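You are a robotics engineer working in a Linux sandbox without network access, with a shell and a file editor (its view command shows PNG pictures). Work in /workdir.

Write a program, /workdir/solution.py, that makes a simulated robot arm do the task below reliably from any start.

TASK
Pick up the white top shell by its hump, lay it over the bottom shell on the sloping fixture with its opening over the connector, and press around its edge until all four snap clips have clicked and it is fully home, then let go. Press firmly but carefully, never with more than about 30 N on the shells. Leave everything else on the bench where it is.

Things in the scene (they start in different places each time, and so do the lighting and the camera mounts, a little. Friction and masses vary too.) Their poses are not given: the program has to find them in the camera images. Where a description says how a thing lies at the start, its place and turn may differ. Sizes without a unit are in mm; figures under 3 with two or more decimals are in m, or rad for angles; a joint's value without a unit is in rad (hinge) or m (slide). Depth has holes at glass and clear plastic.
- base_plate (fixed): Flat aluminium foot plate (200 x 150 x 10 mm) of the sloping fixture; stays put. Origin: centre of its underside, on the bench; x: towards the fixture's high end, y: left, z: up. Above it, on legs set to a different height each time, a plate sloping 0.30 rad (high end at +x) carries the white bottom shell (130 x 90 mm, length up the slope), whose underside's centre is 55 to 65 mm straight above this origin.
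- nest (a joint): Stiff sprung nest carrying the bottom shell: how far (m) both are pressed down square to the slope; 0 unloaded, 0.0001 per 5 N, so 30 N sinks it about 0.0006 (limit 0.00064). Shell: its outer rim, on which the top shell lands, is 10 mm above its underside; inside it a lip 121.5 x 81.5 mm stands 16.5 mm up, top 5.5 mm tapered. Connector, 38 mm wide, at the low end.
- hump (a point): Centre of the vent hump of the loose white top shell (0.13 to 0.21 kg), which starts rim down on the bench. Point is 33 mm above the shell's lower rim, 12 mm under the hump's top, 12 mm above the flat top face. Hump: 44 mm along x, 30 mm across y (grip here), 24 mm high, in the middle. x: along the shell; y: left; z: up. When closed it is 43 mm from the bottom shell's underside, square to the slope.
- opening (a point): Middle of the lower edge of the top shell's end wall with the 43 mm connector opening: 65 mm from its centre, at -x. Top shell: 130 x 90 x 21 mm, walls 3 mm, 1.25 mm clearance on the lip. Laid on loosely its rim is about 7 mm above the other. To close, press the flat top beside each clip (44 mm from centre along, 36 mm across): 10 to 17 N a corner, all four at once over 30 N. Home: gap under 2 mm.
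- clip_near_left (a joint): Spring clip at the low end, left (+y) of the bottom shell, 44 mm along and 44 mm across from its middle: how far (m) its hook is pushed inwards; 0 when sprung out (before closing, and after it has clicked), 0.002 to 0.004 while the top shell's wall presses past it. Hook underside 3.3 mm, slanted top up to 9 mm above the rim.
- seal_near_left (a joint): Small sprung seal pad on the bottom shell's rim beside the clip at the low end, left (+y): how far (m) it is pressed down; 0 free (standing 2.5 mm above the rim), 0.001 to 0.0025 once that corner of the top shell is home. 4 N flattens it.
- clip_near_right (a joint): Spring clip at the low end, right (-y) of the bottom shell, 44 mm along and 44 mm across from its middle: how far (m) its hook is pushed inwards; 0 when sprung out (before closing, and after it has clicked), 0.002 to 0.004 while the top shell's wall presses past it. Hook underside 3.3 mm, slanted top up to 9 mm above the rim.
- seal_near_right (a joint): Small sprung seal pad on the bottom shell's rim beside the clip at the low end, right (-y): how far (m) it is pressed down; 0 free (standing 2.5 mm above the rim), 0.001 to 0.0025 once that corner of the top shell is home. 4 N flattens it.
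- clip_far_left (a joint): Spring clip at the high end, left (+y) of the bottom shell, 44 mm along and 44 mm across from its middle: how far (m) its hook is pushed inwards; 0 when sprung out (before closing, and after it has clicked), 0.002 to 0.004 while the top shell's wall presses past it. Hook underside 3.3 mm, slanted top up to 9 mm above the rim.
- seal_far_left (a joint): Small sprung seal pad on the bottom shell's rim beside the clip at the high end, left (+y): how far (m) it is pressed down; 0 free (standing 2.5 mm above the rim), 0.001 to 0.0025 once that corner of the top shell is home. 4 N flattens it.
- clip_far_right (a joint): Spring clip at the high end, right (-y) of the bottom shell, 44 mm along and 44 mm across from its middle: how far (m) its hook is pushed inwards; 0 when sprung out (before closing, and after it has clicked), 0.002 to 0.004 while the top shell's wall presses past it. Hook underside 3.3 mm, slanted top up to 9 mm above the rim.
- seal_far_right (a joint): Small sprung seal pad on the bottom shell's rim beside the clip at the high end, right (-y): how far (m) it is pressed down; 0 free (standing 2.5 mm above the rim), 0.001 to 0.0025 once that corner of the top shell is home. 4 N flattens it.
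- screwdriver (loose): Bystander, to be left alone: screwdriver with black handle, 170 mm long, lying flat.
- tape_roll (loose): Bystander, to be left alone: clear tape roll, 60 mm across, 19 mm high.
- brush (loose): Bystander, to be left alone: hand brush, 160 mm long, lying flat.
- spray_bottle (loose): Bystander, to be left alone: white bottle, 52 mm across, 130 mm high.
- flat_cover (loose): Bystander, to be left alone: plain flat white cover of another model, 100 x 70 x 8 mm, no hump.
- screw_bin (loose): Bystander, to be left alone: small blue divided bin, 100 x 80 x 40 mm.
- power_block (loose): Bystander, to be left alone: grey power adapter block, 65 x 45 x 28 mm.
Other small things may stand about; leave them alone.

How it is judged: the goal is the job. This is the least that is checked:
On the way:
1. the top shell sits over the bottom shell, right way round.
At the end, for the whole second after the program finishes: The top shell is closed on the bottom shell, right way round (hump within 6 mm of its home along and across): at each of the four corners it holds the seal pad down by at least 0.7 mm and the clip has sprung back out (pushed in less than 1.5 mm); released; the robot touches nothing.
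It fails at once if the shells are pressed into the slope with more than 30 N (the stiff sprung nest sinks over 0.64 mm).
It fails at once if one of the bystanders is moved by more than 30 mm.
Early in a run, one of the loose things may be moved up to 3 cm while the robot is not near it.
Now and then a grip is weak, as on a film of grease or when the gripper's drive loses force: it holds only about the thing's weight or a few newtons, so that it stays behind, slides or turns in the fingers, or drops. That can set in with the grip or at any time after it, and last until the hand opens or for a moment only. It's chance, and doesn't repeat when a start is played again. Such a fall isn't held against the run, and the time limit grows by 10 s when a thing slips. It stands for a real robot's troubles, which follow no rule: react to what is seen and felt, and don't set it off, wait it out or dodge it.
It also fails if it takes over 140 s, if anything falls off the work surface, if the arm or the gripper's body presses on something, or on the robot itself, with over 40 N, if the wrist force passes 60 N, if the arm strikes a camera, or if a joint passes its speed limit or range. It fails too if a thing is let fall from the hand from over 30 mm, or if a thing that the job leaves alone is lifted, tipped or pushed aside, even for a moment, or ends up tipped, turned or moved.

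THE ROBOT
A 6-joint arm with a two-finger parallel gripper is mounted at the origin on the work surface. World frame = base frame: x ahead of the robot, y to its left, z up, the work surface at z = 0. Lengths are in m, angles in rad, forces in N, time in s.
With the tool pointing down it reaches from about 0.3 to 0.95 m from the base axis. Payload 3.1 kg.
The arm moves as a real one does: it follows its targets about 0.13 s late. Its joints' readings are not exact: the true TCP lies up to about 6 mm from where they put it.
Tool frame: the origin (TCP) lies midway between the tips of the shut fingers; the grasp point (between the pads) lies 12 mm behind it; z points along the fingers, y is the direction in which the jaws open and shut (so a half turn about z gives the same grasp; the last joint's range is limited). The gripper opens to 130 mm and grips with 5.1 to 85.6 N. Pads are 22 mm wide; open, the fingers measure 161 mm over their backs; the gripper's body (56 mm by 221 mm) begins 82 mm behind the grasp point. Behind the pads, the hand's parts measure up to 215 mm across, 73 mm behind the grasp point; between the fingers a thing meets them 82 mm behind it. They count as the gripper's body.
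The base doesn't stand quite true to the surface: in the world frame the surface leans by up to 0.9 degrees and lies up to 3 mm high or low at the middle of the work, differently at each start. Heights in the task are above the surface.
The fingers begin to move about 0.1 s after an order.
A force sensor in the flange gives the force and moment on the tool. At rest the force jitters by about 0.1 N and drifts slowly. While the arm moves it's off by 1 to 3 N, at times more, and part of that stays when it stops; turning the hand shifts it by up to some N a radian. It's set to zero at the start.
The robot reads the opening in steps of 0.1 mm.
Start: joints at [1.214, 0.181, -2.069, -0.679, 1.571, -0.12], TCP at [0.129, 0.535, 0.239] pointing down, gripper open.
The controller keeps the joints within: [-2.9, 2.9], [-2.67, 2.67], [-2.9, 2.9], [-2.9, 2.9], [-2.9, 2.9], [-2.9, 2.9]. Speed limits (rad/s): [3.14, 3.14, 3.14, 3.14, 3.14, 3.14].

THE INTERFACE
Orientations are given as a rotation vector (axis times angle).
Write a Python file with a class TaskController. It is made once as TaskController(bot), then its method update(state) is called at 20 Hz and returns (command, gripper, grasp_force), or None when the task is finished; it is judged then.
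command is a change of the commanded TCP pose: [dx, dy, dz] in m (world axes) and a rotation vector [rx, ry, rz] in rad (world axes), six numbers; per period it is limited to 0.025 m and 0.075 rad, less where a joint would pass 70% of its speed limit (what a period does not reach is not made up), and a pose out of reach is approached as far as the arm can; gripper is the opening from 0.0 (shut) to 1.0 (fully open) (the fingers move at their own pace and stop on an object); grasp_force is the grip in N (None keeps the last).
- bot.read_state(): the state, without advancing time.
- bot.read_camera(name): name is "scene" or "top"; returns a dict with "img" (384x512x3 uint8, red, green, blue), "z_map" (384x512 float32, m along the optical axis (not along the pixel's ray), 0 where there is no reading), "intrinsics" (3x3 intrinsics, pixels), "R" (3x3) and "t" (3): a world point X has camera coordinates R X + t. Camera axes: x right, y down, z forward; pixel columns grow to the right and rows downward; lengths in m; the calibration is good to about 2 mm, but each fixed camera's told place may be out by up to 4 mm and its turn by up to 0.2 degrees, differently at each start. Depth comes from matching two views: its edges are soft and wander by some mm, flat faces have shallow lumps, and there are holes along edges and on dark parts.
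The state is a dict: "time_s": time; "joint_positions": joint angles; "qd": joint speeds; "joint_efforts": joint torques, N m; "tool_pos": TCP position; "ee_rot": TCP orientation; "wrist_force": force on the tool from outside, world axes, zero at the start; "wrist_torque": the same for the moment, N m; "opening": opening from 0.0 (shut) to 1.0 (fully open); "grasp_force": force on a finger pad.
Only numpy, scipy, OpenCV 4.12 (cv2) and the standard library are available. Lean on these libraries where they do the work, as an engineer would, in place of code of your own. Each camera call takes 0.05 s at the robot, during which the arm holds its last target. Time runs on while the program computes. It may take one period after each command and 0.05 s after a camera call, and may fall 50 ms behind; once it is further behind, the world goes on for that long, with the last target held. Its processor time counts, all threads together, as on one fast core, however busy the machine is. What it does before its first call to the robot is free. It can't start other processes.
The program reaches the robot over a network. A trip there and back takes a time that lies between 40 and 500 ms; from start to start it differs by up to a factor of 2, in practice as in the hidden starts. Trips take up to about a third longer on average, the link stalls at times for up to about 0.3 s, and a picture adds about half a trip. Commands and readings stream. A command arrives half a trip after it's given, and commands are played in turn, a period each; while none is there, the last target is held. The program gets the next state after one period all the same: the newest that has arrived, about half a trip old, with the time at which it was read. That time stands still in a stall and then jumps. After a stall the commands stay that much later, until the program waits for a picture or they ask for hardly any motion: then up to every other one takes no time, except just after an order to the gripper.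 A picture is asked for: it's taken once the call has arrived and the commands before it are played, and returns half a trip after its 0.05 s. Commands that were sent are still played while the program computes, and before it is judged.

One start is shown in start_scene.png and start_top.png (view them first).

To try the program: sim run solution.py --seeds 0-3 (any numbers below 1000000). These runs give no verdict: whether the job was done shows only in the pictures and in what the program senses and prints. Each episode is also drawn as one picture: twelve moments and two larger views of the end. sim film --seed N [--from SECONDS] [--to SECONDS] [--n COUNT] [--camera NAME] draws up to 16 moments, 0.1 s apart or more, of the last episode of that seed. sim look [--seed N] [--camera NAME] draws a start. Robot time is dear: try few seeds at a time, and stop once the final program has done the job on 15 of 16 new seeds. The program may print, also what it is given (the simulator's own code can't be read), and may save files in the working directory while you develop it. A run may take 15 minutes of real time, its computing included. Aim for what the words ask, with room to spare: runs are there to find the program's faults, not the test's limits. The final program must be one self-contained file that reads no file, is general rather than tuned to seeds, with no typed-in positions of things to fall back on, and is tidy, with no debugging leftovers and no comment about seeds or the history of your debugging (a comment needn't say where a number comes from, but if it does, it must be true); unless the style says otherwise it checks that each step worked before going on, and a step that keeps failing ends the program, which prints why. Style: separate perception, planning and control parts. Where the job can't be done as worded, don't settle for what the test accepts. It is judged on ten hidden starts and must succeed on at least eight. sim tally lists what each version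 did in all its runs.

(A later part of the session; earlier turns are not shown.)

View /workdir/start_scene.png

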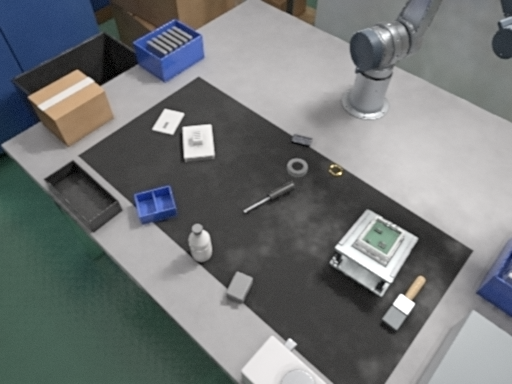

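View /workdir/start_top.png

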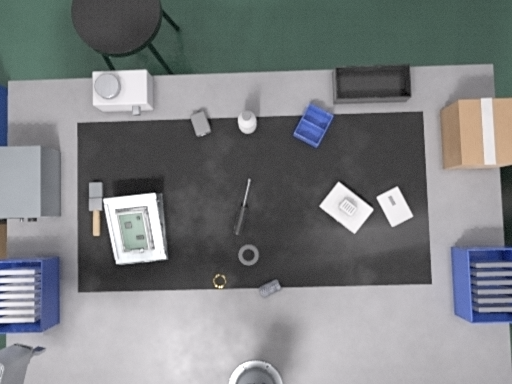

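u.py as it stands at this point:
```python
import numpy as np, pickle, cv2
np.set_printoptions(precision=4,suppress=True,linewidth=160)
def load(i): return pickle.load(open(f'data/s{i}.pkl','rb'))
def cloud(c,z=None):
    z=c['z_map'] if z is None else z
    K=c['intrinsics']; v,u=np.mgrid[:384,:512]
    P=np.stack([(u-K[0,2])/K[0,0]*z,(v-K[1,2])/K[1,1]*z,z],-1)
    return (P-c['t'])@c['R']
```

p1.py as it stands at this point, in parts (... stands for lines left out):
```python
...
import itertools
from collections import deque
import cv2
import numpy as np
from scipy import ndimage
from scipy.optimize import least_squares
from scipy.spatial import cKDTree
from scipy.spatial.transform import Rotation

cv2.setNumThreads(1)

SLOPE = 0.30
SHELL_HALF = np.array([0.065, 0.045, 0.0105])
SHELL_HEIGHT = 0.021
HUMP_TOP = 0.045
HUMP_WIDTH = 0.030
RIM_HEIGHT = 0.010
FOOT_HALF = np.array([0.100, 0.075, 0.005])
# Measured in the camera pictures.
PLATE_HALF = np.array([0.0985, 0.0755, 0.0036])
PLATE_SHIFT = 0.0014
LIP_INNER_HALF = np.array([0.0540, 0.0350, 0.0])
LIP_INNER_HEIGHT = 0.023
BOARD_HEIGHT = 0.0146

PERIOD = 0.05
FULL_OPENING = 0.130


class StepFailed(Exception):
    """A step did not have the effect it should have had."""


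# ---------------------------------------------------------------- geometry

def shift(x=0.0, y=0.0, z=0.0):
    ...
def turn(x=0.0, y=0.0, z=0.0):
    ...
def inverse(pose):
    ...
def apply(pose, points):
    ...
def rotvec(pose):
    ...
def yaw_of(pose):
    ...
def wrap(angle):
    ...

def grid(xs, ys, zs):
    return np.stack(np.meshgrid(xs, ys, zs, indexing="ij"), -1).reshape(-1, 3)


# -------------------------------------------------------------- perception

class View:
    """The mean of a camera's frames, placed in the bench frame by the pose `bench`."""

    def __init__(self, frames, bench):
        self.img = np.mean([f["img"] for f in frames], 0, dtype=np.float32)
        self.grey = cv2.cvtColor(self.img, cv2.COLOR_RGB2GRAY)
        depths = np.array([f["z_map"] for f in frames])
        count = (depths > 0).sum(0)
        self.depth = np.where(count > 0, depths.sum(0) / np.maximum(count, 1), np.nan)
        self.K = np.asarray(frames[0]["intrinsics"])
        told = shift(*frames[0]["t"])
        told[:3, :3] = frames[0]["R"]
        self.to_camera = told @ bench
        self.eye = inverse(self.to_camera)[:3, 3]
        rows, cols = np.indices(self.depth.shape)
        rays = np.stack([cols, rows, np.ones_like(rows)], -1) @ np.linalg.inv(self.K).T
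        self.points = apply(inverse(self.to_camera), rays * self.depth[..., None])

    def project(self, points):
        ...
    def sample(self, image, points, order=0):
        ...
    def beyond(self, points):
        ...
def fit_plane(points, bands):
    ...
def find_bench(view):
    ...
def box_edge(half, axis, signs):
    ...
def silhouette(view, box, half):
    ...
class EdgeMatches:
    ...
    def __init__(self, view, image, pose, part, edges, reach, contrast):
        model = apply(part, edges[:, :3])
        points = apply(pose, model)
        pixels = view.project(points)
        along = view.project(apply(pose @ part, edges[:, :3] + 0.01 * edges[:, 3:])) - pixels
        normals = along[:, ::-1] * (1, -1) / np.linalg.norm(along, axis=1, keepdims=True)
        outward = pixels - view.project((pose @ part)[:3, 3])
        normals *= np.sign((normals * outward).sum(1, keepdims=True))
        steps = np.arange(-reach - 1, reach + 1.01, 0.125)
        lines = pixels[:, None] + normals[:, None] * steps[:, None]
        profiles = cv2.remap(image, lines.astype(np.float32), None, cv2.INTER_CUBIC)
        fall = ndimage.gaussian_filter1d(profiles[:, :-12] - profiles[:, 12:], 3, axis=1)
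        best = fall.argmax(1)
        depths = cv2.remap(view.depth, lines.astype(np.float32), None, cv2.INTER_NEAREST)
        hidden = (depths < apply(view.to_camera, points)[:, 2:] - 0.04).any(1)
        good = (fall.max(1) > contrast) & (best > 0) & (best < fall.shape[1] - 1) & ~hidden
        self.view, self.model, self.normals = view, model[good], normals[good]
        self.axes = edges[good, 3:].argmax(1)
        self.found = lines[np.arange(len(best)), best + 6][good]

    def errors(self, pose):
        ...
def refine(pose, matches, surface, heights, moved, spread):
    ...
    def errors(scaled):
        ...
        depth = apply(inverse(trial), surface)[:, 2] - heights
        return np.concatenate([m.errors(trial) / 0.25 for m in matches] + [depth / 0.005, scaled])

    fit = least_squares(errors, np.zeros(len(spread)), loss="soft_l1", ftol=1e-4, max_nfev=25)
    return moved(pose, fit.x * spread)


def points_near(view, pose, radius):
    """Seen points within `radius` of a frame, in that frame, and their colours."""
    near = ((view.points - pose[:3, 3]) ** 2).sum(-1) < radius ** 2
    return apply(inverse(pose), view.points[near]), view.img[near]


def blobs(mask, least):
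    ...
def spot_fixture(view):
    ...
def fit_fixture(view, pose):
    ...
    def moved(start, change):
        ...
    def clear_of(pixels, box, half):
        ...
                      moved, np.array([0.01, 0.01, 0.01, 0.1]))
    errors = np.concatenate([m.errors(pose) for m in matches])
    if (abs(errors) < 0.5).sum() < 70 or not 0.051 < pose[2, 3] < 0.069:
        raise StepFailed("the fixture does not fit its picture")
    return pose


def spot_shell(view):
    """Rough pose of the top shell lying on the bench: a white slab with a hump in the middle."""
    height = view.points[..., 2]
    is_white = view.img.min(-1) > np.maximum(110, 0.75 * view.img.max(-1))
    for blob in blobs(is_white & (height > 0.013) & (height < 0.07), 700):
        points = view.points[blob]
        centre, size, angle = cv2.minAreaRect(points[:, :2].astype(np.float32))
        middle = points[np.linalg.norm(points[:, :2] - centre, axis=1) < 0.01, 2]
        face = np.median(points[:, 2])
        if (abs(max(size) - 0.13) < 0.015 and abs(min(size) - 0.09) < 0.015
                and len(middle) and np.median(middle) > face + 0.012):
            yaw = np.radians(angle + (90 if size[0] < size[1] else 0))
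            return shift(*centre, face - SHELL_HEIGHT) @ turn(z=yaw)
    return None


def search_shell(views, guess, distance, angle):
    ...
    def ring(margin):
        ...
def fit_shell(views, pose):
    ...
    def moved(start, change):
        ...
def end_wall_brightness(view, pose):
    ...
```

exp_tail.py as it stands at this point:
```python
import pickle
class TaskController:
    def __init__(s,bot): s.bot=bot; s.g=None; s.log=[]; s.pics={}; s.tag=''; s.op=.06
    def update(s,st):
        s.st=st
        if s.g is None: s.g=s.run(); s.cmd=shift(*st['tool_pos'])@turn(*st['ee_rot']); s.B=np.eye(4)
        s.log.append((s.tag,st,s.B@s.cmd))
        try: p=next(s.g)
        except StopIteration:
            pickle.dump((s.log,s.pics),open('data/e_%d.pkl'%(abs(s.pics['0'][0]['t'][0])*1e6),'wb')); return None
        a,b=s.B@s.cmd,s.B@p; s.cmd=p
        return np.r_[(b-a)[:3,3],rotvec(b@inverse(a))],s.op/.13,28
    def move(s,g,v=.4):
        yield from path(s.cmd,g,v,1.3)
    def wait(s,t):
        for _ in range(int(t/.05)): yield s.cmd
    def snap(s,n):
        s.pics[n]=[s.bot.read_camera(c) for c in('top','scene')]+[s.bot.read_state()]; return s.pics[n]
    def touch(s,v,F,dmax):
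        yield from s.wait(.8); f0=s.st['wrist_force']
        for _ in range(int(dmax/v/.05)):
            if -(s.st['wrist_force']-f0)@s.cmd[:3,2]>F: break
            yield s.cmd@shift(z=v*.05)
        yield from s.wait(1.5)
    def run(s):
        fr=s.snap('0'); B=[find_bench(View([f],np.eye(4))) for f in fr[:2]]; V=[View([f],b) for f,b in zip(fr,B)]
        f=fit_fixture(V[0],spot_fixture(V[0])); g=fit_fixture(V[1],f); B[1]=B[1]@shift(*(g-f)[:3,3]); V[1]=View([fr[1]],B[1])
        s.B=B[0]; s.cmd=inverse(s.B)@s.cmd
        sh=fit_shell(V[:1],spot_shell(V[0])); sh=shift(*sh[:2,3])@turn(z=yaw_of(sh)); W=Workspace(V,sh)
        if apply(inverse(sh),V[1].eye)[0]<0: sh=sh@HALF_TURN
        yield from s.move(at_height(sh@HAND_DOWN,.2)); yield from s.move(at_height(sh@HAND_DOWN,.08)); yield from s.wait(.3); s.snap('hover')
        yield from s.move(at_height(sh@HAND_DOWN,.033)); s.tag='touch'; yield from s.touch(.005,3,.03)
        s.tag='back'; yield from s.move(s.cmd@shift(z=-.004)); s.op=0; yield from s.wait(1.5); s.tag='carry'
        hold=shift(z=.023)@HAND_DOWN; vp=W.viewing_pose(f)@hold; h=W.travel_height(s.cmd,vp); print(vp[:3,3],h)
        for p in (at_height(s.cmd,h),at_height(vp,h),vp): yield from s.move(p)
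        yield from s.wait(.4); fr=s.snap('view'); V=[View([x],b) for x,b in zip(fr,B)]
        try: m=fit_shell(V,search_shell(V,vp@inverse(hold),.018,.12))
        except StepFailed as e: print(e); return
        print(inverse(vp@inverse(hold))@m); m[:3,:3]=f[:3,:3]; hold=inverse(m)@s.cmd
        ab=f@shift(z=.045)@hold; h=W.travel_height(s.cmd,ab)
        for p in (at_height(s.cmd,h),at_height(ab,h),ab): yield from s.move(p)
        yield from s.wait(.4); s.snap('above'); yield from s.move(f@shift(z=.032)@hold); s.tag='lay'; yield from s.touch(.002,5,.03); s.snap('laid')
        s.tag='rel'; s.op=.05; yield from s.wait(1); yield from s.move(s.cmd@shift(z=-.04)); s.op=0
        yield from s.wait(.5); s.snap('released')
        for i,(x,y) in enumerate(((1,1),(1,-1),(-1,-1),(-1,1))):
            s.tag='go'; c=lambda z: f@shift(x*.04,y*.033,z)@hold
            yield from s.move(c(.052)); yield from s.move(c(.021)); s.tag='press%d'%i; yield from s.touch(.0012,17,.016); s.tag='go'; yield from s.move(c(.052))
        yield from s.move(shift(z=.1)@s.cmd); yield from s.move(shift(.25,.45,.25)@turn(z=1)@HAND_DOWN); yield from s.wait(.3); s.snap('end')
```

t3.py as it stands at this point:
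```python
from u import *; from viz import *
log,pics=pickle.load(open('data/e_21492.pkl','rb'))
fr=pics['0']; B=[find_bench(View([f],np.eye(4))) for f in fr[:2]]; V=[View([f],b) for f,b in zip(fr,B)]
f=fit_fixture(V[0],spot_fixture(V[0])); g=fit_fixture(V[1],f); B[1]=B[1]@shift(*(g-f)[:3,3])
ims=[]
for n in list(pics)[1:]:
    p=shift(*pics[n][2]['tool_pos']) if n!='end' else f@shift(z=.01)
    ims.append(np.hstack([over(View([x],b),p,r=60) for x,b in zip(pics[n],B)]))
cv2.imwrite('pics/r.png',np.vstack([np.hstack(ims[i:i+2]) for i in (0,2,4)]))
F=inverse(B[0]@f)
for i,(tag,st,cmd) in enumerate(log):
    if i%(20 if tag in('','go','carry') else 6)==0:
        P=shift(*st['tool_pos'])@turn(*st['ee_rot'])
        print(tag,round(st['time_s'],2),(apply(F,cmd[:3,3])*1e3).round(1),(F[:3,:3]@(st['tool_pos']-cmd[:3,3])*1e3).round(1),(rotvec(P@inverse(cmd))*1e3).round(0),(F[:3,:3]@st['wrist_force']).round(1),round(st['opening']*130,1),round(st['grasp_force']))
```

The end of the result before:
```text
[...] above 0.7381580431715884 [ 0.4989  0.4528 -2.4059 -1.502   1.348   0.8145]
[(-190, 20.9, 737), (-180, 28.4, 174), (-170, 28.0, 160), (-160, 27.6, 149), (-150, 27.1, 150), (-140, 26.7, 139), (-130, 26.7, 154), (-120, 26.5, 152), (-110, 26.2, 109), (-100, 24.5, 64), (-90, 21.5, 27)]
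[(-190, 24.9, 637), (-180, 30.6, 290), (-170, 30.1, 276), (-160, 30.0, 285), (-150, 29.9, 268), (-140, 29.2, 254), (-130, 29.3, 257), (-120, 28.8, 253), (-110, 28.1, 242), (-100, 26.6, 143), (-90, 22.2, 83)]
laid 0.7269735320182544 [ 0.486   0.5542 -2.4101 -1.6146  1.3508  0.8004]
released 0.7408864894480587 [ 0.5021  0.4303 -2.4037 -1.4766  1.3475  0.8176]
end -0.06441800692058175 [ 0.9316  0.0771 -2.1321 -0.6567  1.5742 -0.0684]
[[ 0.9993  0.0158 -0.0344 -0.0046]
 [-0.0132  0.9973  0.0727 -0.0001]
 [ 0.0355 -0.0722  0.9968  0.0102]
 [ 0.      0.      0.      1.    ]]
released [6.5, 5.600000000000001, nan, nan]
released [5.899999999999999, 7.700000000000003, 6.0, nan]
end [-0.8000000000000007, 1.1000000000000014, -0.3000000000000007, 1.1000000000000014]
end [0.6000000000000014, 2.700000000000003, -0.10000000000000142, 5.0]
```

```bash
cd /workdir; python3 - <<'E'
s=open('p1.py').read()
s=s[:s.index('def spot_shell')]
a=s.index('class View:'); b=s.index('        self.to_camera')
s=s[:a]+'''class View:
    """One camera frame, placed in the bench frame by the pose `bench`."""

    def __init__(self, frame, bench):
        self.img = frame["img"].astype(np.float32)
        self.grey = cv2.cvtColor(self.img, cv2.COLOR_RGB2GRAY)
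        self.depth = np.where(frame["z_map"] > 0, frame["z_map"], np.nan)
        self.K = np.asarray(frame["intrinsics"])
        told = shift(*frame["t"])
        told[:3, :3] = frame["R"]
'''+s[b:]
s=s.replace('HUMP_TOP = 0.045\n','HUMP_HEIGHT = 0.024\n').replace('RIM_HEIGHT = 0.010\n','RIM_HEIGHT = 0.010\nLIP_HEIGHT = 0.0165\nLOOSE_GAP = 0.007\nPRESS_POINTS = [(0.044, 0.036), (0.044, -0.036), (-0.044, -0.036), (-0.044, 0.036)]\n')
s=s.replace('FULL_OPENING = 0.130\n','FULL_OPENING = 0.130\nHAND_HALF_THICKNESS = 0.028\nCAMERAS = ("top", "scene")\n')
s+='''def face_points(views, pose, band):
    """Seen points of the top shell's flat top, clear of hump and fingers, in the shell's frame."""
    local = np.vstack([points_near(view, pose, 0.085) for view in views])
    x, y, z = abs(local - (0, 0, SHELL_HEIGHT)).T
    return local[(x > 0.030) & (x < 0.058) & (y < 0.038) & (z < band)]


def search_shell(views, guess, distance, angle):
    """Rough pose of the top shell near a guess, from depth. It may be partly hidden."""
    face = guess @ shift(z=SHELL_HEIGHT)
    local = np.vstack([points_near(view, face, 0.075, brighter_than=95) for view in views])
    x, y, z = abs(local.T)
    on_face = (x < 0.06) & (y < 0.04) & (z < 0.03) & ((x > 0.028) | (y > 0.03))
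    if on_face.sum() < 80:
        raise StepFailed("the top shell is not where it should be")

    def ring(margin):
        half = (SHELL_HALF + margin) * (1, 1, 0)
        return np.vstack([box_edge(half, axis, side)[::4, :3] for axis in (0, 1) for side in (-1, 1)])

    def hits(points):
        return sum((abs(view.beyond(points)) < 0.008).sum(-1) for view in views)

    inner = np.vstack([ring(-0.004), grid((-0.014, 0, 0.014), (-0.008, 0.008), [HUMP_HEIGHT])])
    outer = ring(0.005)
    face = face @ fit_plane(local[on_face], (0.02, 0.012, 0.008, 0.006, 0.005, 0.005))
    steps = np.arange(-distance, distance + 1e-6, 0.003)
    offsets = grid(steps, steps, [0.0])[:, None]
    best, best_score = None, -np.inf
    for yaw in np.arange(-angle, angle + 1e-6, 0.06):
        inside, outside = (hits(apply(face, offsets + apply(turn(z=yaw), p))) for p in (inner, outer))
        score = inside - outside
        if score.max() > best_score:
            best, best_score = face @ shift(*offsets[score.argmax(), 0]) @ turn(z=yaw), score.max()
    visible = sum((view.beyond(apply(best, inner)) > -0.02).sum() for view in views)
    if best_score < max(20, 0.55 * visible):
        raise StepFailed("the top shell is not where it should be")
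    return best @ shift(z=-SHELL_HEIGHT)


def fit_shell(views, pose, expected):
    """Exact pose of the top shell, from its outline and the depth of its flat top.
    It keeps the lean of the `expected` pose unless depth clearly shows another."""
    def moved(start, change):
        return start @ shift(*change[:3]) @ turn(z=change[3])

    face = face_points(views, pose, 0.009)
    if len(face) < 100:
        raise StepFailed("too little of the top shell is to be seen")
    normal = (pose @ fit_plane(face, (0.009, 0.007)))[:3, 2]
    if np.linalg.norm(np.cross(normal, expected[:3, 2])) < 0.07:
        normal = expected[:3, 2]
    pose = pose @ turn(*np.cross((0, 0, 1), normal @ pose[:3, :3]))
    body = shift(z=SHELL_HALF[2])
    for reach in (2.5, 1.5, 1.0):
        matches = [EdgeMatches(v, v.grey, pose, body, silhouette(v, pose @ body, SHELL_HALF), reach, 15)
                   for v in views]
        pose = refine(pose, matches, apply(pose, face_points(views, pose, 0.009)), SHELL_HEIGHT,
                      moved, np.array([0.005, 0.005, 0.005, 0.05]))
    return pose


def locate_shell(views, guess, distance, angle):
    return fit_shell(views, search_shell(views, guess, distance, angle), guess)


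def find_shell(view):
    """Pose of the top shell wherever it lies, up to a half turn: tries every white hump."""
    height = ndimage.median_filter(np.nan_to_num(view.points[..., 2]).astype(np.float32), 3)
    relief = cv2.morphologyEx(height, cv2.MORPH_TOPHAT, cv2.getStructuringElement(cv2.MORPH_ELLIPSE, (21, 21)))
    is_white = view.img.min(-1) > np.maximum(95, 0.75 * view.img.max(-1))
    humps = blobs(is_white & (relief > 0.012) & (relief < 0.035) & (height > 0.032) & (height < 0.17), 70)
    for hump in sorted(humps, key=lambda blob: abs(blob.sum() - 160)):
        points = view.points[hump & ~np.isnan(view.depth)]
        centre, size, angle = cv2.minAreaRect(points[:, :2].astype(np.float32))
        if abs(max(size) - 0.044) > 0.016 or abs(min(size) - HUMP_WIDTH) > 0.014:
            continue
        guess = (shift(*centre, np.median(points[:, 2]) - HUMP_HEIGHT - SHELL_HEIGHT)
                 @ turn(z=np.radians(angle + (90 if size[0] < size[1] else 0))))
        try:
            return locate_shell([view], guess, 0.021, 0.78)
        except StepFailed:
            continue
    raise StepFailed("the top shell is nowhere to be seen hump up")


def opening_end(view, pose):
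    """The end of the top shell (+1 or -1 along x) that has the opening, or 0 if the view
    cannot tell. Compares the middle of the end wall facing the camera with its sides."""
    eye = apply(inverse(pose), view.eye)
    end = np.sign(eye[0])
    heights = np.arange(-0.010, 0.0181, 0.001)
    strips = [apply(pose, grid([end * SHELL_HALF[0]], np.linspace(a, b, 8), heights)).reshape(8, -1, 3)
              for a, b in ((-0.013, 0.013), (0.027, 0.037), (-0.037, -0.027))]
    middle, left, right = (view.sample(view.grey, strip, order=1).mean(0) for strip in strips)
    sides = (left + right) / 2
    contrast = sides[abs(heights - 0.007) < 0.003].mean() - middle[heights < -0.005].mean()
    facing = (abs(eye[0]) - SHELL_HALF[0]) / np.linalg.norm(eye)
    hidden = (view.beyond(np.vstack(strips)) < -0.03).mean() > 0.05
    if hidden or facing < 0.25 or not contrast > 15:
        return 0
    missing_wall = 0.001 * (sides - middle)[heights < 0.014].sum() / contrast
    return end if missing_wall > 0.005 else -end if missing_wall < 0.003 else 0


def corner_gaps(views, fixture):
    """Gap between the shells at each corner whose flat top is in view."""
    local = face_points(views, fixture @ shift(z=RIM_HEIGHT), 0.035)
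    corners = [local[(np.sign(local[:, :2]) == np.sign(point)).all(1), 2] for point in PRESS_POINTS]
    return np.array([np.median(z) - SHELL_HEIGHT for z in corners if len(z) > 40])


def hand_error(views, hand):
    """How far the hand's body is seen from where the arm reports it, along the hand's x."""
    errors = []
    for view in views:
        face = np.sign(apply(inverse(hand), view.eye)[0]) * HAND_HALF_THICKNESS
        local = points_near(view, hand @ shift(x=face, z=-0.14), 0.1)
        errors.extend(local[(abs(local) < (0.018, 0.09, 0.025)).all(1), 0])
    return np.median(errors) if len(errors) > 50 else 0.0


class Cameras:
    """Both cameras, each levelled on the bench and shifted so that they agree on the fixture."""

    def __init__(self, bot):
        self.bot = bot
        frames = [bot.read_camera(name) for name in CAMERAS]
        self.benches = [find_bench(View(frame, np.eye(4))) for frame in frames]
        top, scene = map(View, frames, self.benches)
        from_top = fit_fixture(top, spot_fixture(top))
        from_scene = fit_fixture(scene, from_top)
        self.benches[1] = self.benches[1] @ shift(*(from_scene - from_top)[:3, 3])
        self.fixture = from_top
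        halfway = apply(self.benches[1] - self.benches[0], from_top[:3, 3]) / 2
        self.bench = shift(*halfway) @ self.benches[0]

    def look(self):
        frames = [self.bot.read_camera(name) for name in CAMERAS]
        return list(map(View, frames, self.benches))


# ---------------------------------------------------------------- planning

HAND_DOWN = turn(x=np.pi)
HALF_TURN = turn(z=np.pi)
TIP_CLEARANCE = 0.003
GRIP = shift(z=SHELL_HEIGHT + TIP_CLEARANCE) @ HAND_DOWN
SHOULDER_OFFSET = 0.066
WRIST_TO_TIPS = 0.29
WRIST_LIMIT = 2.8


def wrist_angle(hand):
    """Angle of the last joint when the hand is at a pose."""
    x, y, _ = apply(hand, (0, 0, -WRIST_TO_TIPS))
    base = np.arctan2(y, x) - np.arcsin(SHOULDER_OFFSET / np.hypot(x, y))
    shoulder_axis = np.array([-np.sin(base), np.cos(base), 0]) @ hand[:3, :3]
    return np.arctan2(-shoulder_axis[0], -shoulder_axis[1])


def reachable(hand):
    return abs(wrist_angle(hand)) < WRIST_LIMIT


def can_lay(fixture, grip):
    """Whether the last joint can lay and press a shell held with this grip."""
    return all(reachable(fixture @ shift(*point) @ grip) for point in PRESS_POINTS)


def choose_grip(shell, fixture):
    """Of the two grips on the hump, the reachable one that best suits the fixture."""
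    grips = [grip for grip in (GRIP, HALF_TURN @ GRIP) if reachable(shell @ grip)]
    return min(grips, key=lambda grip: abs(wrist_angle(fixture @ grip)))


def path(start, goal, speed=0.45, spin=1.4):
    """A smooth straight motion, one pose per period, that turns the way the last joint can."""
    swing = wrap(np.arctan2(goal[1, 3], goal[0, 3]) - np.arctan2(start[1, 3], start[0, 3]))
    rough = swing - (wrist_angle(goal) - wrist_angle(start))
    yaw = rough + wrap(yaw_of(goal) - yaw_of(start) - rough)
    lean = rotvec(inverse(turn(z=yaw) @ start) @ goal)
    travel = goal[:3, 3] - start[:3, 3]
    distance, angle = np.linalg.norm(travel), np.hypot(yaw, np.linalg.norm(lean))
    duration = max(1.5 * distance / speed, 1.5 * angle / spin, 2.5 * np.sqrt(distance), np.sqrt(angle))
    phases = np.linspace(0, 1, int(duration / PERIOD) + 2)[1:]
    attitude = turn(*rotvec(start))
    return [shift(*(start[:3, 3] + s * travel)) @ turn(z=s * yaw) @ attitude @ turn(*(s * lean))
            for s in phases ** 2 * (3 - 2 * phases)]


def at_height(pose, height):
    return shift(z=height - pose[2, 3]) @ pose


class Workspace:
    """What stands on the bench, apart from the top shell."""

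    def __init__(self, views, shell):
        self.views = views
        top = views[0]
        height = ndimage.median_filter(np.nan_to_num(top.points[..., 2]), 3)
        on_shell = (abs(apply(inverse(shell), top.points)[..., :2]) < SHELL_HALF[:2] + 0.012).all(-1)
        beside_hole = ndimage.binary_dilation(ndimage.binary_opening(np.isnan(top.depth), np.ones((2, 2))))
        raised = ndimage.binary_opening(height > 0.0055, np.ones((3, 3)))
        taken = (raised | beside_hole) & ~on_shell & (top.points[..., 2] > -0.02) & (height < 0.2)
        self.things = np.c_[top.points[taken][:, :2], height[taken]]

    def room(self, spots, height):
        """Distance from each spot to the nearest thing that is taller than `height`."""
        return cKDTree(self.things[self.things[:, 2] > height, :2]).query(spots[:, :2])[0]

    def travel_height(self, start, goal):
        """Height of the fingertips at which hand and shell clear everything along a line."""
        away = cKDTree(np.linspace(start[:2, 3], goal[:2, 3], 40)).query(self.things[:, :2])[0]
        under_shell, under_hand = (self.things[away < r, 2].max(initial=0.0) for r in (0.115, 0.17))
        return max(under_shell + 0.065, under_hand - 0.04)

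    @staticmethod
    def spots_around(pose):
        steps = np.arange(-0.45, 0.451, 0.015)
        spots = grid(steps, steps, [0.0]) + pose[:3, 3]
        return spots[(abs(np.hypot(spots[:, 0], spots[:, 1]) - 0.59) < 0.16) & (spots[:, 0] > 0.3)]

    def viewing_pose(self, fixture, grip):
        """A pose for the held shell, lined up with the fixture and near it, over free bench
        and against a dark background in both cameras."""
        spots = self.spots_around(fixture)
        outline = grid(np.linspace(-0.07, 0.09, 11), np.linspace(-0.06, 0.06, 9), [0.01]) @ fixture[:3, :3].T
        behind = [np.nan_to_num(v.sample(v.grey, spots[:, None] + outline), nan=255) for v in self.views]
        glare = sum(np.clip((grey - 80) / 50, 0, 1).mean(1) for grey in behind)
        cramped = sum(weight * np.maximum(wanted - self.room(spots, height), 0)
                      for height, wanted, weight in ((-1, 0.09, 3), (0.025, 0.105, 20), (0.115, 0.15, 20)))
        cost = np.linalg.norm(spots - fixture[:3, 3], axis=1) + 0.6 * glare + cramped
        poses = (shift(*(spot - fixture[:3, 3])) @ fixture for spot in spots[np.argsort(cost)])
        return next(pose for pose in poses if reachable(pose @ grip))

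    def resting_pose(self, near):
        """A free place for the top shell, turned so that the wrist can take it either way round."""
        spots = self.spots_around(at_height(near, 0.0))
        cramped = sum(np.maximum(wanted - self.room(spots, height), 0)
                      for height, wanted in ((-1, 0.12), (0.07, 0.16)))
        spot = spots[np.argmin(np.linalg.norm(spots[:, :2] - near[:2, 3], axis=1) + 20 * cramped)]
        side = np.copysign(np.pi / 2, wrist_angle(near))
        return shift(*spot) @ turn(z=wrist_angle(shift(*spot) @ GRIP) - side)


# ----------------------------------------------------------------- control

GRIP_FORCE = 27.0
CONTACT_STIFFNESS = 11000.0
REACTION_PERIODS = 12


class Arm:
    """Motions as generators: each yields once per period, having updated the target."""

    def __init__(self, bot, bench):
        self.bot, self.bench = bot, bench
        self.opening = FULL_OPENING
        self.holding = False
        self.resync()

    def resync(self):
        """Take the pose of the arm, at rest and touching nothing, as its target."""
        self.state = self.bot.read_state()
        self.target = self.sent = self.pose()

    def pose(self):
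        return inverse(self.bench) @ shift(*self.state["tool_pos"]) @ turn(*self.state["ee_rot"])

    def force(self):
        """Force on the hand, in the hand's axes."""
        return self.state["wrist_force"] @ (self.bench @ self.target)[:3, :3]

    def gap(self):
        return self.state["opening"] * FULL_OPENING

    def command(self):
        old, new = self.bench @ self.sent, self.bench @ self.target
        self.sent = self.target
        change = np.r_[new[:3, 3] - old[:3, 3], rotvec(new @ inverse(old))]
        return change, self.opening / FULL_OPENING, GRIP_FORCE

    def tick(self):
        yield
        if self.holding and self.gap() < HUMP_WIDTH - 0.006:
            self.holding = False
            raise StepFailed("the top shell slipped out of the fingers")

    def wait(self, seconds):
        for _ in range(round(seconds / PERIOD)):
            yield from self.tick()

    def wait_for(self, condition, seconds):
        """Wait until a condition has held for three periods; returns whether it has."""
        streak = 0
        for _ in range(round(seconds / PERIOD)):
            yield from self.tick()
            streak = streak + 1 if condition() else 0
            if streak == 3:
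                return True
        return False

    def move(self, goal):
        for self.target in path(self.target, goal):
            yield from self.tick()

    def travel(self, goal, height):
        """Up to a height, across, and down to the goal."""
        start = at_height(self.target, max(height, self.target[2, 3]))
        for pose in (start, at_height(goal, max(height, goal[2, 3])), goal):
            yield from self.move(pose)

    def set_fingers(self, opening, expected):
        """Order an opening; returns whether the fingers stop at the expected one."""
        self.opening, self.holding = opening, False
        return (yield from self.wait_for(lambda: abs(self.gap() - expected) < 0.003, 2.0))

    def tare(self):
        """Wait for the arm to arrive; returns what the force sensor reads there."""
        yield from self.wait_for(lambda: np.linalg.norm((self.pose() - self.target)[:3, 3]) < 0.002, 1.3)
        readings = []
        for _ in range(6):
            yield from self.tick()
            readings.append(self.force())
        return np.mean(readings, 0)

    def push(self, until, aim, distance, speed):
        """Advance along the fingers, giving way sideways, until the load stays above `until`.

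        Steps not yet felt, because of lag, count as if they were already pressing on
        something stiff, which keeps the load below `aim`. Returns the pose reached,
        the load there, and the number of clicks (sudden drops of the load) on the way."""
        zero = yield from self.tare()
        start, last_time, clicks = self.target, None, 0
        pending = deque([np.zeros(3)], maxlen=REACTION_PERIODS)
        loads = deque([0.0], maxlen=4)
        for _ in range(round((distance / speed + 12) / PERIOD)):
            if self.state["time_s"] != last_time:
                last_time = self.state["time_s"]
                force = self.force() - zero
                load = -force[2]
                if max(loads) > 6 and load < max(loads) - 2.5:
                    clicks += 1
                    loads.extend([0.0] * loads.maxlen)
                loads.append(load)
                if min(loads) > until:
                    return self.pose(), load, clicks
                excess = np.r_[force[:2] - np.clip(force[:2], -1.5, 1.5), aim - load]
                step = 0.5 * (excess / CONTACT_STIFFNESS - np.sum(pending, 0))
                pending.append(np.clip(step, -0.0005, speed * PERIOD))
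                self.target = self.target @ shift(*pending[-1])
                moved = apply(inverse(start), self.target[:3, 3])
                if moved[2] > distance or np.linalg.norm(moved[:2]) > 0.008:
                    break
            yield from self.tick()
        raise StepFailed("the hand met no firm resistance")


# -------------------------------------------------------------------- task

ATTEMPTS = 4
OPEN_ROUND_HUMP = 0.058
HOVER = 0.055
PRESS_FORCES = (19.0, 22.0, 22.0)


class TaskController:
    def __init__(self, bot):
        self.bot = bot
        self.arm = self.cameras = self.fixture = self.workspace = self.park = None
        self.grip = None  # the hand's pose in the frame of the top shell
        self.steps = self.run()

    def update(self, state):
        if self.arm:
            self.arm.state = state
        try:
            next(self.steps)
        except StopIteration:
            return None
        return self.arm.command()

    def run(self):
        for _ in range(ATTEMPTS):
            try:
                if not self.arm:
                    self.set_up()
                yield from self.assemble()
                print("Done: the top shell is closed.")
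                return
            except StepFailed as problem:
                print(f"Attempt failed: {problem}.")
            if self.arm:
                yield from self.recover()
        print(f"Giving up: the top shell is not closed after {ATTEMPTS} attempts.")

    def set_up(self):
        self.cameras = Cameras(self.bot)
        self.fixture = self.cameras.fixture
        self.arm = Arm(self.bot, self.cameras.bench)
        self.park = self.arm.target

    def assemble(self):
        shell = self.survey()
        for _ in range(3):
            yield from self.pick(shell)
            tips = yield from self.line_up()
            if tips is not None:
                yield from self.lay()
                yield from self.press_home(tips)
                return
            shell = yield from self.put_down()
        raise StepFailed("no grip brought the top shell right way round")

    def recover(self):
        """Put the shell down if it is still held, and take the arm out of the cameras' way."""
        arm = self.arm
        try:
            if arm.target[2, 3] < 0.2:
                yield from arm.move(arm.target @ shift(z=-0.04))
            if arm.holding:
                yield from self.put_down()
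        except StepFailed as problem:
            print(f"While backing off: {problem}.")
        yield from arm.set_fingers(OPEN_ROUND_HUMP, OPEN_ROUND_HUMP)
        yield from arm.travel(self.park, self.park[2, 3])

    def look(self):
        yield from self.arm.wait(0.45)
        views = self.cameras.look()
        self.arm.resync()
        return views

    def travel(self, goal):
        yield from self.arm.travel(goal, self.workspace.travel_height(self.arm.target, goal))

    def survey(self):
        """Find the top shell. If its opening cannot be made out, take it the handier way round."""
        top, scene = self.cameras.look()
        shell = find_shell(top)
        self.workspace = Workspace([top, scene], shell)
        try:
            end = opening_end(scene, locate_shell([scene], shell, 0.009, 0.06))
        except StepFailed:
            end = 0
        if end > 0 or (end == 0 and abs(wrist_angle(shell @ GRIP)) > np.pi / 2):
            return shell @ HALF_TURN
        return shell

    def pick(self, shell):
        """Look again from close by, feel for the flat top, and grip the hump just above it."""
        arm = self.arm
        self.grip = choose_grip(shell, self.fixture)
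        arm.opening = OPEN_ROUND_HUMP
        yield from self.travel(shell @ shift(z=HOVER) @ self.grip)
        shell = locate_shell((yield from self.look()), shell, 0.039, 0.36)
        if abs(wrist_angle(shell @ self.grip) - wrist_angle(arm.target)) > 1 or not reachable(shell @ self.grip):
            self.grip = choose_grip(shell, self.fixture)
        yield from arm.move(shell @ shift(z=0.04) @ self.grip)
        yield from arm.move(shell @ shift(z=0.007) @ self.grip)
        touched, _, _ = yield from arm.push(until=2.5, aim=30, distance=0.024, speed=0.004)
        overshoot = apply(inverse(touched), arm.target[:3, 3])[2]
        yield from arm.move(arm.target @ shift(z=-overshoot - TIP_CLEARANCE))
        yield from arm.wait(0.2)
        arm.holding = yield from arm.set_fingers(0.0, HUMP_WIDTH)
        if not arm.holding:
            yield from arm.set_fingers(OPEN_ROUND_HUMP, OPEN_ROUND_HUMP)
            raise StepFailed("the fingers did not close on the hump")
        yield from arm.move(arm.target @ shift(z=-0.025))

    def line_up(self):
        """Show the held shell to the cameras, to measure the grip and check which way round
        it is. Returns the hand pose, in the shell's frame, that puts the fingertips at its
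        origin, or None if the shell has to be gripped anew."""
        for _ in range(3):
            if not can_lay(self.fixture, self.grip):
                return None
            expected = self.workspace.viewing_pose(self.fixture, self.grip)
            yield from self.travel(expected @ self.grip)
            views = yield from self.look()
            shell = locate_shell(views, expected, 0.03, 0.12)
            self.grip = inverse(shell) @ self.arm.target
            end = opening_end(views[1], shell) or opening_end(views[0], shell)
            if end > 0:
                self.grip = HALF_TURN @ self.grip
            if -self.grip[2, 2] < np.cos(0.06):
                print("The top shell has turned in the fingers.")
                return None
            if end < 0:
                tips = shift(x=-self.grip[0, 3], z=-GRIP[2, 3]) @ self.grip
                return tips @ shift(x=-hand_error(views, self.arm.target))
        raise StepFailed("the top shell's opening cannot be made out")

    def put_down(self):
        """Set the held shell on a free part of the bench; returns its pose there."""
        arm = self.arm
        rest = self.workspace.resting_pose(arm.target)
        if self.grip[0, 0] < 0:
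            rest = rest @ HALF_TURN
        yield from self.travel(rest @ shift(z=0.014) @ self.grip)
        touched, _, _ = yield from arm.push(until=4, aim=30, distance=0.035, speed=0.004)
        yield from self.let_go(touched)
        return rest

    def let_go(self, touched):
        arm = self.arm
        overshoot = apply(inverse(touched), arm.target[:3, 3])[2]
        yield from arm.move(arm.target @ shift(z=-overshoot))
        if not (yield from arm.set_fingers(OPEN_ROUND_HUMP, OPEN_ROUND_HUMP)):
            raise StepFailed("the fingers did not open")
        yield from arm.move(arm.target @ shift(z=-0.04))

    def lay(self):
        """Lower the shell over the lip until it rests on the clips, and let go."""
        arm = self.arm
        home = self.fixture @ shift(z=RIM_HEIGHT)
        yield from self.travel(home @ shift(z=LIP_HEIGHT + 0.02) @ self.grip)
        yield from arm.move(home @ shift(z=LIP_HEIGHT + 0.004) @ self.grip)
        touched, _, _ = yield from arm.push(until=8, aim=22, distance=0.026, speed=0.003)
        gap = (inverse(home) @ touched @ inverse(self.grip))[2, 3]
        if gap > LOOSE_GAP + 0.004:
            raise StepFailed(f"the top shell caught {1000 * gap:.0f} mm above the rim")
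        yield from self.let_go(touched)
        arm.opening = 0.0
        gaps = corner_gaps(self.cameras.look(), self.fixture)
        if len(gaps) < 2 or gaps.max() > LOOSE_GAP + 0.006 or gaps.min() < -0.004:
            raise StepFailed("the top shell does not sit over the bottom shell")

    def press_corner(self, point, tips, force, gap):
        """Press beside a clip, where a gap is expected; returns the gap left and the clicks felt."""
        arm = self.arm
        closed = self.fixture @ shift(*point, RIM_HEIGHT + SHELL_HEIGHT) @ tips
        over_hump = shift(z=-LOOSE_GAP - HUMP_HEIGHT - 0.008)
        yield from arm.move(closed @ over_hump)
        yield from arm.move(closed @ shift(z=-gap - 0.004))
        reached, load, clicks = yield from arm.push(force, force + 3, gap + 0.014, speed=0.0025)
        yield from arm.move(arm.target @ over_hump)
        return load / CONTACT_STIFFNESS - apply(inverse(closed), reached[:3, 3])[2], clicks

    def press_home(self, tips):
        """Press round the corners until a whole round finds them down and nothing more clicks."""
        gaps = np.full(len(PRESS_POINTS), LOOSE_GAP)
        for force in PRESS_FORCES:
            clicks = np.zeros(len(PRESS_POINTS), int)
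            for i, point in enumerate(PRESS_POINTS):
                gaps[i], clicks[i] = yield from self.press_corner(point, tips, force, gaps[i])
            print(f"Pressed with {force:.0f} N: clicks {clicks}, gaps {np.round(1000 * gaps, 1)} mm.")
            if not clicks.any() and abs(gaps).max() < 0.003:
                break
        else:
            raise StepFailed("the top shell does not go home")
        yield from self.arm.move(self.fixture @ shift(x=-0.03, z=0.14) @ tips)
        gaps = corner_gaps((yield from self.look()), self.fixture)
        if len(gaps) < 2 or abs(np.median(gaps)) > 0.0035:
            raise StepFailed("the top shell does not look closed")
'''
a=s.index('def points_near'); b=s.index('def blobs')
s=s[:a]+'''def points_near(view, pose, radius, brighter_than=-1):
    """Seen points within `radius` of a frame, in that frame."""
    near = ((view.points - pose[:3, 3]) ** 2).sum(-1) < radius ** 2
    return apply(inverse(pose), view.points[near & (view.grey > brighter_than)])


'''+s[b:]
s=s.replace('        self.axes = edges[good, 3:].argmax(1)\n','')
open('solution.py','w').write(s)
E
cat > mk.py <<'E'
s=open('solution.py').read()
def after(key,add):
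    global s
    i=s.index(key); ls=s.rfind('\n',0,i)+1; ind=s[ls:][:len(s[ls:])-len(s[ls:].lstrip())]; j=s.index('\n',i)+1; s=s[:j]+ind+add+'\n'+s[j:]
after('missing_wall = ','D("notch",missing_wall*1e3,contrast,facing)')
after('visible = sum','D("search",best_score,visible,(inverse(guess)@best)[:3,3]*1e3-(0,0,21),rotvec(inverse(guess)@best)*100)')
after('self.grip = inverse(shell) @','D("grip",self.grip[:3,3]*1e3,wrap(2*yaw_of(self.grip))*50,"hand",hand_error(views,self.arm.target)*1e3,"at",(expected-self.fixture)[:2,3])')
after('gap = (inverse(home)','D("laid",(inverse(home) @ touched @ inverse(self.grip))[:3,3]*1e3)')
after('self.workspace = Workspace','D("room",self.workspace.room(shell[None,:3,3],.09),shell[:3,3],self.fixture[:3,3])')
after('corners = [local','D("seen gaps",[np.median(z)*1e3-21 for z in corners if len(z)>40])')
after('loads.append(load)','LOG.append((last_time,*force,*apply(inverse(start),self.target[:3,3])*1e3,*apply(inverse(start),self.pose()[:3,3])*1e3,self.state["grasp_force"]))')
s+='''
import pickle
LOG=[];PICS=[];T=[0];PUSH=[];ALL=[]
def D(*a): print("%.1f"%T[0],*[x if isinstance(x,str) else np.round(x,2).tolist() for x in a])
_push=Arm.push
def push(self,*a,**k):
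    LOG.clear()
    try: return (yield from _push(self,*a,**k))
    finally: PUSH.append(np.array(LOG))
Arm.push=push
class Bot:
    def __init__(s,b): s.b=b
    def read_state(s): return s.b.read_state()
    def read_camera(s,n): PICS.append(s.b.read_camera(n)); return PICS[-1]
_T=TaskController
class TaskController(_T):
    def __init__(s,bot): super().__init__(Bot(bot))
    def update(s,st):
        T[0]=st['time_s']; r=super().update(st); ALL.append((st,s.arm and s.arm.target,len(PICS),s.grip))
        if r is None:
            n='data/r_%d.pkl'%(abs(PICS[0]['t'][0])*1e6); D(n,"peaks",[round(-p[:,3].min()) for p in PUSH if len(p)]); pickle.dump((PUSH,PICS,ALL),open(n,'wb'))
        return r
'''
open('dev.py','w').write(s)
E
python3 mk.py; cat > t5.py <<'E'
from u import *; from dev import *; import time
log,pics=pickle.load(open('data/e_21492.pkl','rb'))
for n in pics:
    st=pics[n][2]; print(n,wrist_angle(shift(*st['tool_pos'])@turn(*st['ee_rot']))-st['joint_positions'][5])
class B:
    def __init__(s,d): s.d=d
    def read_camera(s,n): return s.d[n].pop()
    def read_state(s): return log[0][1]
for i in range(8):
    t=time.process_time(); c=TaskController(B(load(i))); c.set_up(); s=c.survey(); w=c.workspace
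    print(i,w.viewing_pose(c.fixture,GRIP)[:3,3],w.resting_pose(s@GRIP)[:3,3],wrist_angle(w.resting_pose(s@GRIP)@GRIP),w.travel_height(c.park,s),time.process_time()-t)
    if i==0:
        V=list(map(View,pics['hover'][:2],c.cameras.benches)); print(inverse(s)@locate_shell(V,s,.039,.36))
        V=list(map(View,pics['view'][:2],c.cameras.benches)); st=pics['view'][2]; H=inverse(c.cameras.bench)@shift(*st['tool_pos'])@turn(*st['ee_rot'])
        for v in (V,V[:1],V[1:]): m=locate_shell(v,H@inverse(GRIP),.03,.12); print((inverse(m)@H)[:3,3])
        opening_end(V[1],m);opening_end(V[0],m)
E
OMP_NUM_THREADS=1 python3 t5.py
```

```text
0 -0.0002611796066275124
hover -0.0012827785691975624
view 0.01240648218081819
above 0.0207864432312449
laid 0.020261719983276416
released 0.020891627130865897
end -0.00045960239623099586
Traceback (most recent call last):
  File "/workdir/t5.py", line 10, in <module>
    t=time.process_time(); c=TaskController(B(load(i))); c.set_up(); s=c.survey(); w=c.workspace
                                                         ~~~~~~~~^^
  File "/workdir/dev.py", line 661, in set_up
    self.cameras = Cameras(self.bot)
                   ~~~~~~~^^^^^^^^^^
  File "/workdir/dev.py", line 391, in __init__
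    from_top = fit_fixture(top, spot_fixture(top))
  File "/workdir/dev.py", line 246, in fit_fixture
    local, _ = points_near(view, pose, 0.11)
    ^^^^^^^^
ValueError: too many values to unpack (expected 2)
```

```bash
cd /workdir; sed -i 's/local, _ = points_near/local = points_near/; s/WRIST_TO_TIPS = 0.29/WRIST_TO_TIPS = 0.25/' solution.py; python3 mk.py; OMP_NUM_THREADS=1 python3 t5.py
```

```text
0 -0.00016005152579881554
hover -0.0002497375532359847
view 0.0013407883393021791
above 0.002270708075742034
laid 0.0022106828836782055
released 0.002282572564586083
end -0.00019352371123607104
0.0 search 29 32 [3.0, 3.0, 1.55] [-1.24, -0.19, 6.0]
0.0 room [0.25] [0.68, -0.23, 0.0] [0.48, 0.27, 0.06]
0.0 search 31 32 [6.0, -0.0, 0.56] [2.56, -0.37, -0.0]
0.0 notch -0.14000000059604645 78.56999969482422 0.56
0 [0.6854 0.2403 0.0555] [ 0.6378 -0.2035  0.    ] -1.5707963267948966 0.26459336172690034 0.394918989
0.0 search 25 39 [-3.0, -12.0, -0.14] [-0.09, 1.96, 6.0]
[[ 1.     -0.0022  0.     -0.0114]
 [ 0.0022  1.      0.     -0.0126]
 [-0.     -0.      1.     -0.0007]
 [ 0.      0.      0.      1.    ]]
0.0 search 24 28 [-17.99, 0.01, 0.79] [-3.69, 3.64, -6.0]
[ 0.0194 -0.0002  0.0254]
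0.0 search 10 10 [-21.0, 0.0, -0.23] [-3.35, 0.78, -12.0]
Traceback (most recent call last):
  File "/workdir/t5.py", line 15, in <module>
    for v in (V,V[:1],V[1:]): m=locate_shell(v,H@inverse(GRIP),.03,.12); print((inverse(m)@H)[:3,3])
                                ~~~~~~~~~~~~^^^^^^^^^^^^^^^^^^^^^^^^^^^
  File "/workdir/dev.py", line 322, in locate_shell
    return fit_shell(views, search_shell(views, guess, distance, angle), guess)
                            ~~~~~~~~~~~~^^^^^^^^^^^^^^^^^^^^^^^^^^^^^^^
  File "/workdir/dev.py", line 295, in search_shell
    raise StepFailed("the top shell is not where it should be")
dev.StepFailed: the top shell is not where it should be
```

```bash
cd /workdir; python3 - <<'E'
s=open('solution.py').read()
s=s.replace("[::4, :3]","[::2, :3]")
s=s.replace('''    inner = np.vstack([ring(-0.004), grid((-0.014, 0, 0.014), (-0.008, 0.008), [HUMP_HEIGHT])])
    outer = ring(0.005)
''','''    inner, outer = ring(-0.004), ring(0.004)
''')
s=s.replace('''    visible = sum((view.beyond(apply(best, inner)) > -0.02).sum() for view in views)
    if best_score < max(20, 0.55 * visible):
''','''    well_inside, well_outside = apply(best, ring(-0.009)), apply(best, ring(0.010))
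    visible = sum((view.beyond(well_inside) > -0.02).sum() for view in views)
    if hits(well_inside) - hits(well_outside) < max(18, 0.55 * visible):
''')
open('solution.py','w').write(s)
E
sed -i 's/"search",best_score/"search",hits(well_inside),hits(well_outside)/' mk.py; sed -i 's/np.round(x,2)/np.round(np.asarray(x,float),2)/' mk.py; sed -i 's/V,V\[:1\],V\[1:\]/V,V[1:]/' t5.py; python3 mk.py; OMP_NUM_THREADS=1 python3 t5.py | tail -n +8
```

```text
0.0 search 46.0 0.0 46.0 [0.0, 3.0, 1.55] [-1.23, -0.23, 0.0]
0.0 room [0.25] [0.68, -0.23, 0.0] [0.48, 0.27, 0.06]
0.0 search 46.0 0.0 46.0 [6.0, -0.0, 0.56] [2.56, -0.36, -0.0]
0.0 notch -0.17 78.4 0.56
0 [0.6854 0.2403 0.0555] [ 0.6378 -0.2035  0.    ] -1.5707963267948966 0.26459336172690034 0.41293481400000004
0.0 search 44.0 2.0 52.0 [-6.0, -9.0, -0.09] [-0.14, 1.96, -0.0]
[[ 1.     -0.0027  0.     -0.0114]
 [ 0.0027  1.      0.     -0.0126]
 [-0.     -0.      1.     -0.0007]
 [ 0.      0.      0.      1.    ]]
0.0 search 42.0 0.0 44.0 [-17.99, 3.01, 0.68] [-3.69, 3.64, -6.0]
[ 0.0193 -0.0002  0.0253]
0.0 search 25.0 0.0 28.0 [-17.98, 3.01, 0.81] [-3.29, 4.8, 6.0]
[ 0.0184 -0.0006  0.0245]
0.0 notch 0.07 93.2 0.5
0.0 search 45.0 0.0 46.0 [-3.0, 0.0, 2.0] [0.21, -1.88, 12.0]
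0.0 room [0.26] [0.56, 0.32, -0.0] [0.62, -0.17, 0.06]
0.0 search 46.0 0.0 46.0 [3.0, -3.0, -0.67] [-0.51, 0.38, -0.0]
0.0 notch 4.17 136.87 0.3
1 [ 0.4245 -0.2119  0.0602] [0.4561 0.2647 0.    ] -1.5707963267948968 0.2329351981692483 0.405368897
0.0 search 44.0 0.0 44.0 [0.0, 0.0, 1.39] [-1.92, -0.22, 0.0]
0.0 room [0.28] [0.58, -0.26, -0.0] [0.44, 0.24, 0.06]
0.0 search 40.0 0.0 46.0 [-3.0, -6.0, -0.13] [2.17, -0.95, 0.0]
0.0 notch 7.66 130.21 0.35
2 [0.6607 0.2695 0.0561] [ 0.5791 -0.2553  0.    ] 1.5707963267948963 0.2647105165540525 0.40886208600000007
0.0 search 46.0 0.0 46.0 [-3.0, -0.0, 1.19] [-0.77, -0.51, 6.0]
0.0 room [0.32] [0.43, 0.27, -0.0] [0.52, -0.3, 0.06]
0.0 search 46.0 0.0 46.0 [0.0, -3.0, 0.44] [1.55, -0.33, -0.0]
3 [ 0.4788 -0.1241  0.0599] [0.432  0.2666 0.    ] 1.5707963267948963 0.26462473730153185 0.41192363900000006
0.0 search 46.0 0.0 46.0 [-0.0, 0.0, 1.58] [-0.74, -0.36, 6.0]
0.0 room [0.17] [0.68, -0.13, -0.0] [0.56, 0.17, 0.06]
0.0 search 42.0 0.0 45.0 [-0.0, -6.0, 1.53] [-3.02, -1.78, 0.0]
4 [0.4143 0.3393 0.0601] [ 0.6772 -0.1316  0.    ] 1.5707963267948966 0.26150836198580146 0.413997009
0.0 search 46.0 0.0 46.0 [-0.0, 0.0, 1.91] [-0.64, 1.15, 0.0]
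0.0 room [0.29] [0.59, 0.24, 0.0] [0.61, -0.25, 0.06]
0.0 search 46.0 0.0 46.0 [0.0, 0.0, 0.59] [1.22, -0.18, -0.0]
0.0 notch 10.1 110.07 0.33
5 [ 0.411  -0.2079  0.0577] [0.5718 0.244  0.    ] 1.5707963267948963 0.2630240219927465 0.39537405900000033
0.0 search 46.0 0.0 46.0 [3.0, -3.0, 0.42] [0.46, 2.1, 0.0]
0.0 room [0.33] [0.51, -0.26, -0.0] [0.54, 0.2, 0.06]
0.0 search 42.0 0.0 45.0 [3.0, -6.0, 1.41] [-0.98, 0.88, 0.0]
0.0 notch 1.23 79.46 0.35
6 [ 0.5865 -0.0676  0.0628] [ 0.5145 -0.2583  0.    ] -1.5707963267948968 0.25737760445875996 0.41224372099999984
0.0 search 46.0 0.0 46.0 [-3.0, -3.0, 2.03] [-0.63, -0.73, 18.0]
0.0 room [0.2] [0.63, 0.15, -0.0] [0.55, -0.09, 0.06]
0.0 search 46.0 0.0 46.0 [6.0, 0.0, 1.54] [-1.96, -0.85, -0.0]
0.0 notch 0.38 110.85 0.4
7 [ 0.5457 -0.2801  0.0578] [0.6276 0.1506 0.    ] -1.5707963267948966 0.25819058790988786 0.4295398220000002
```

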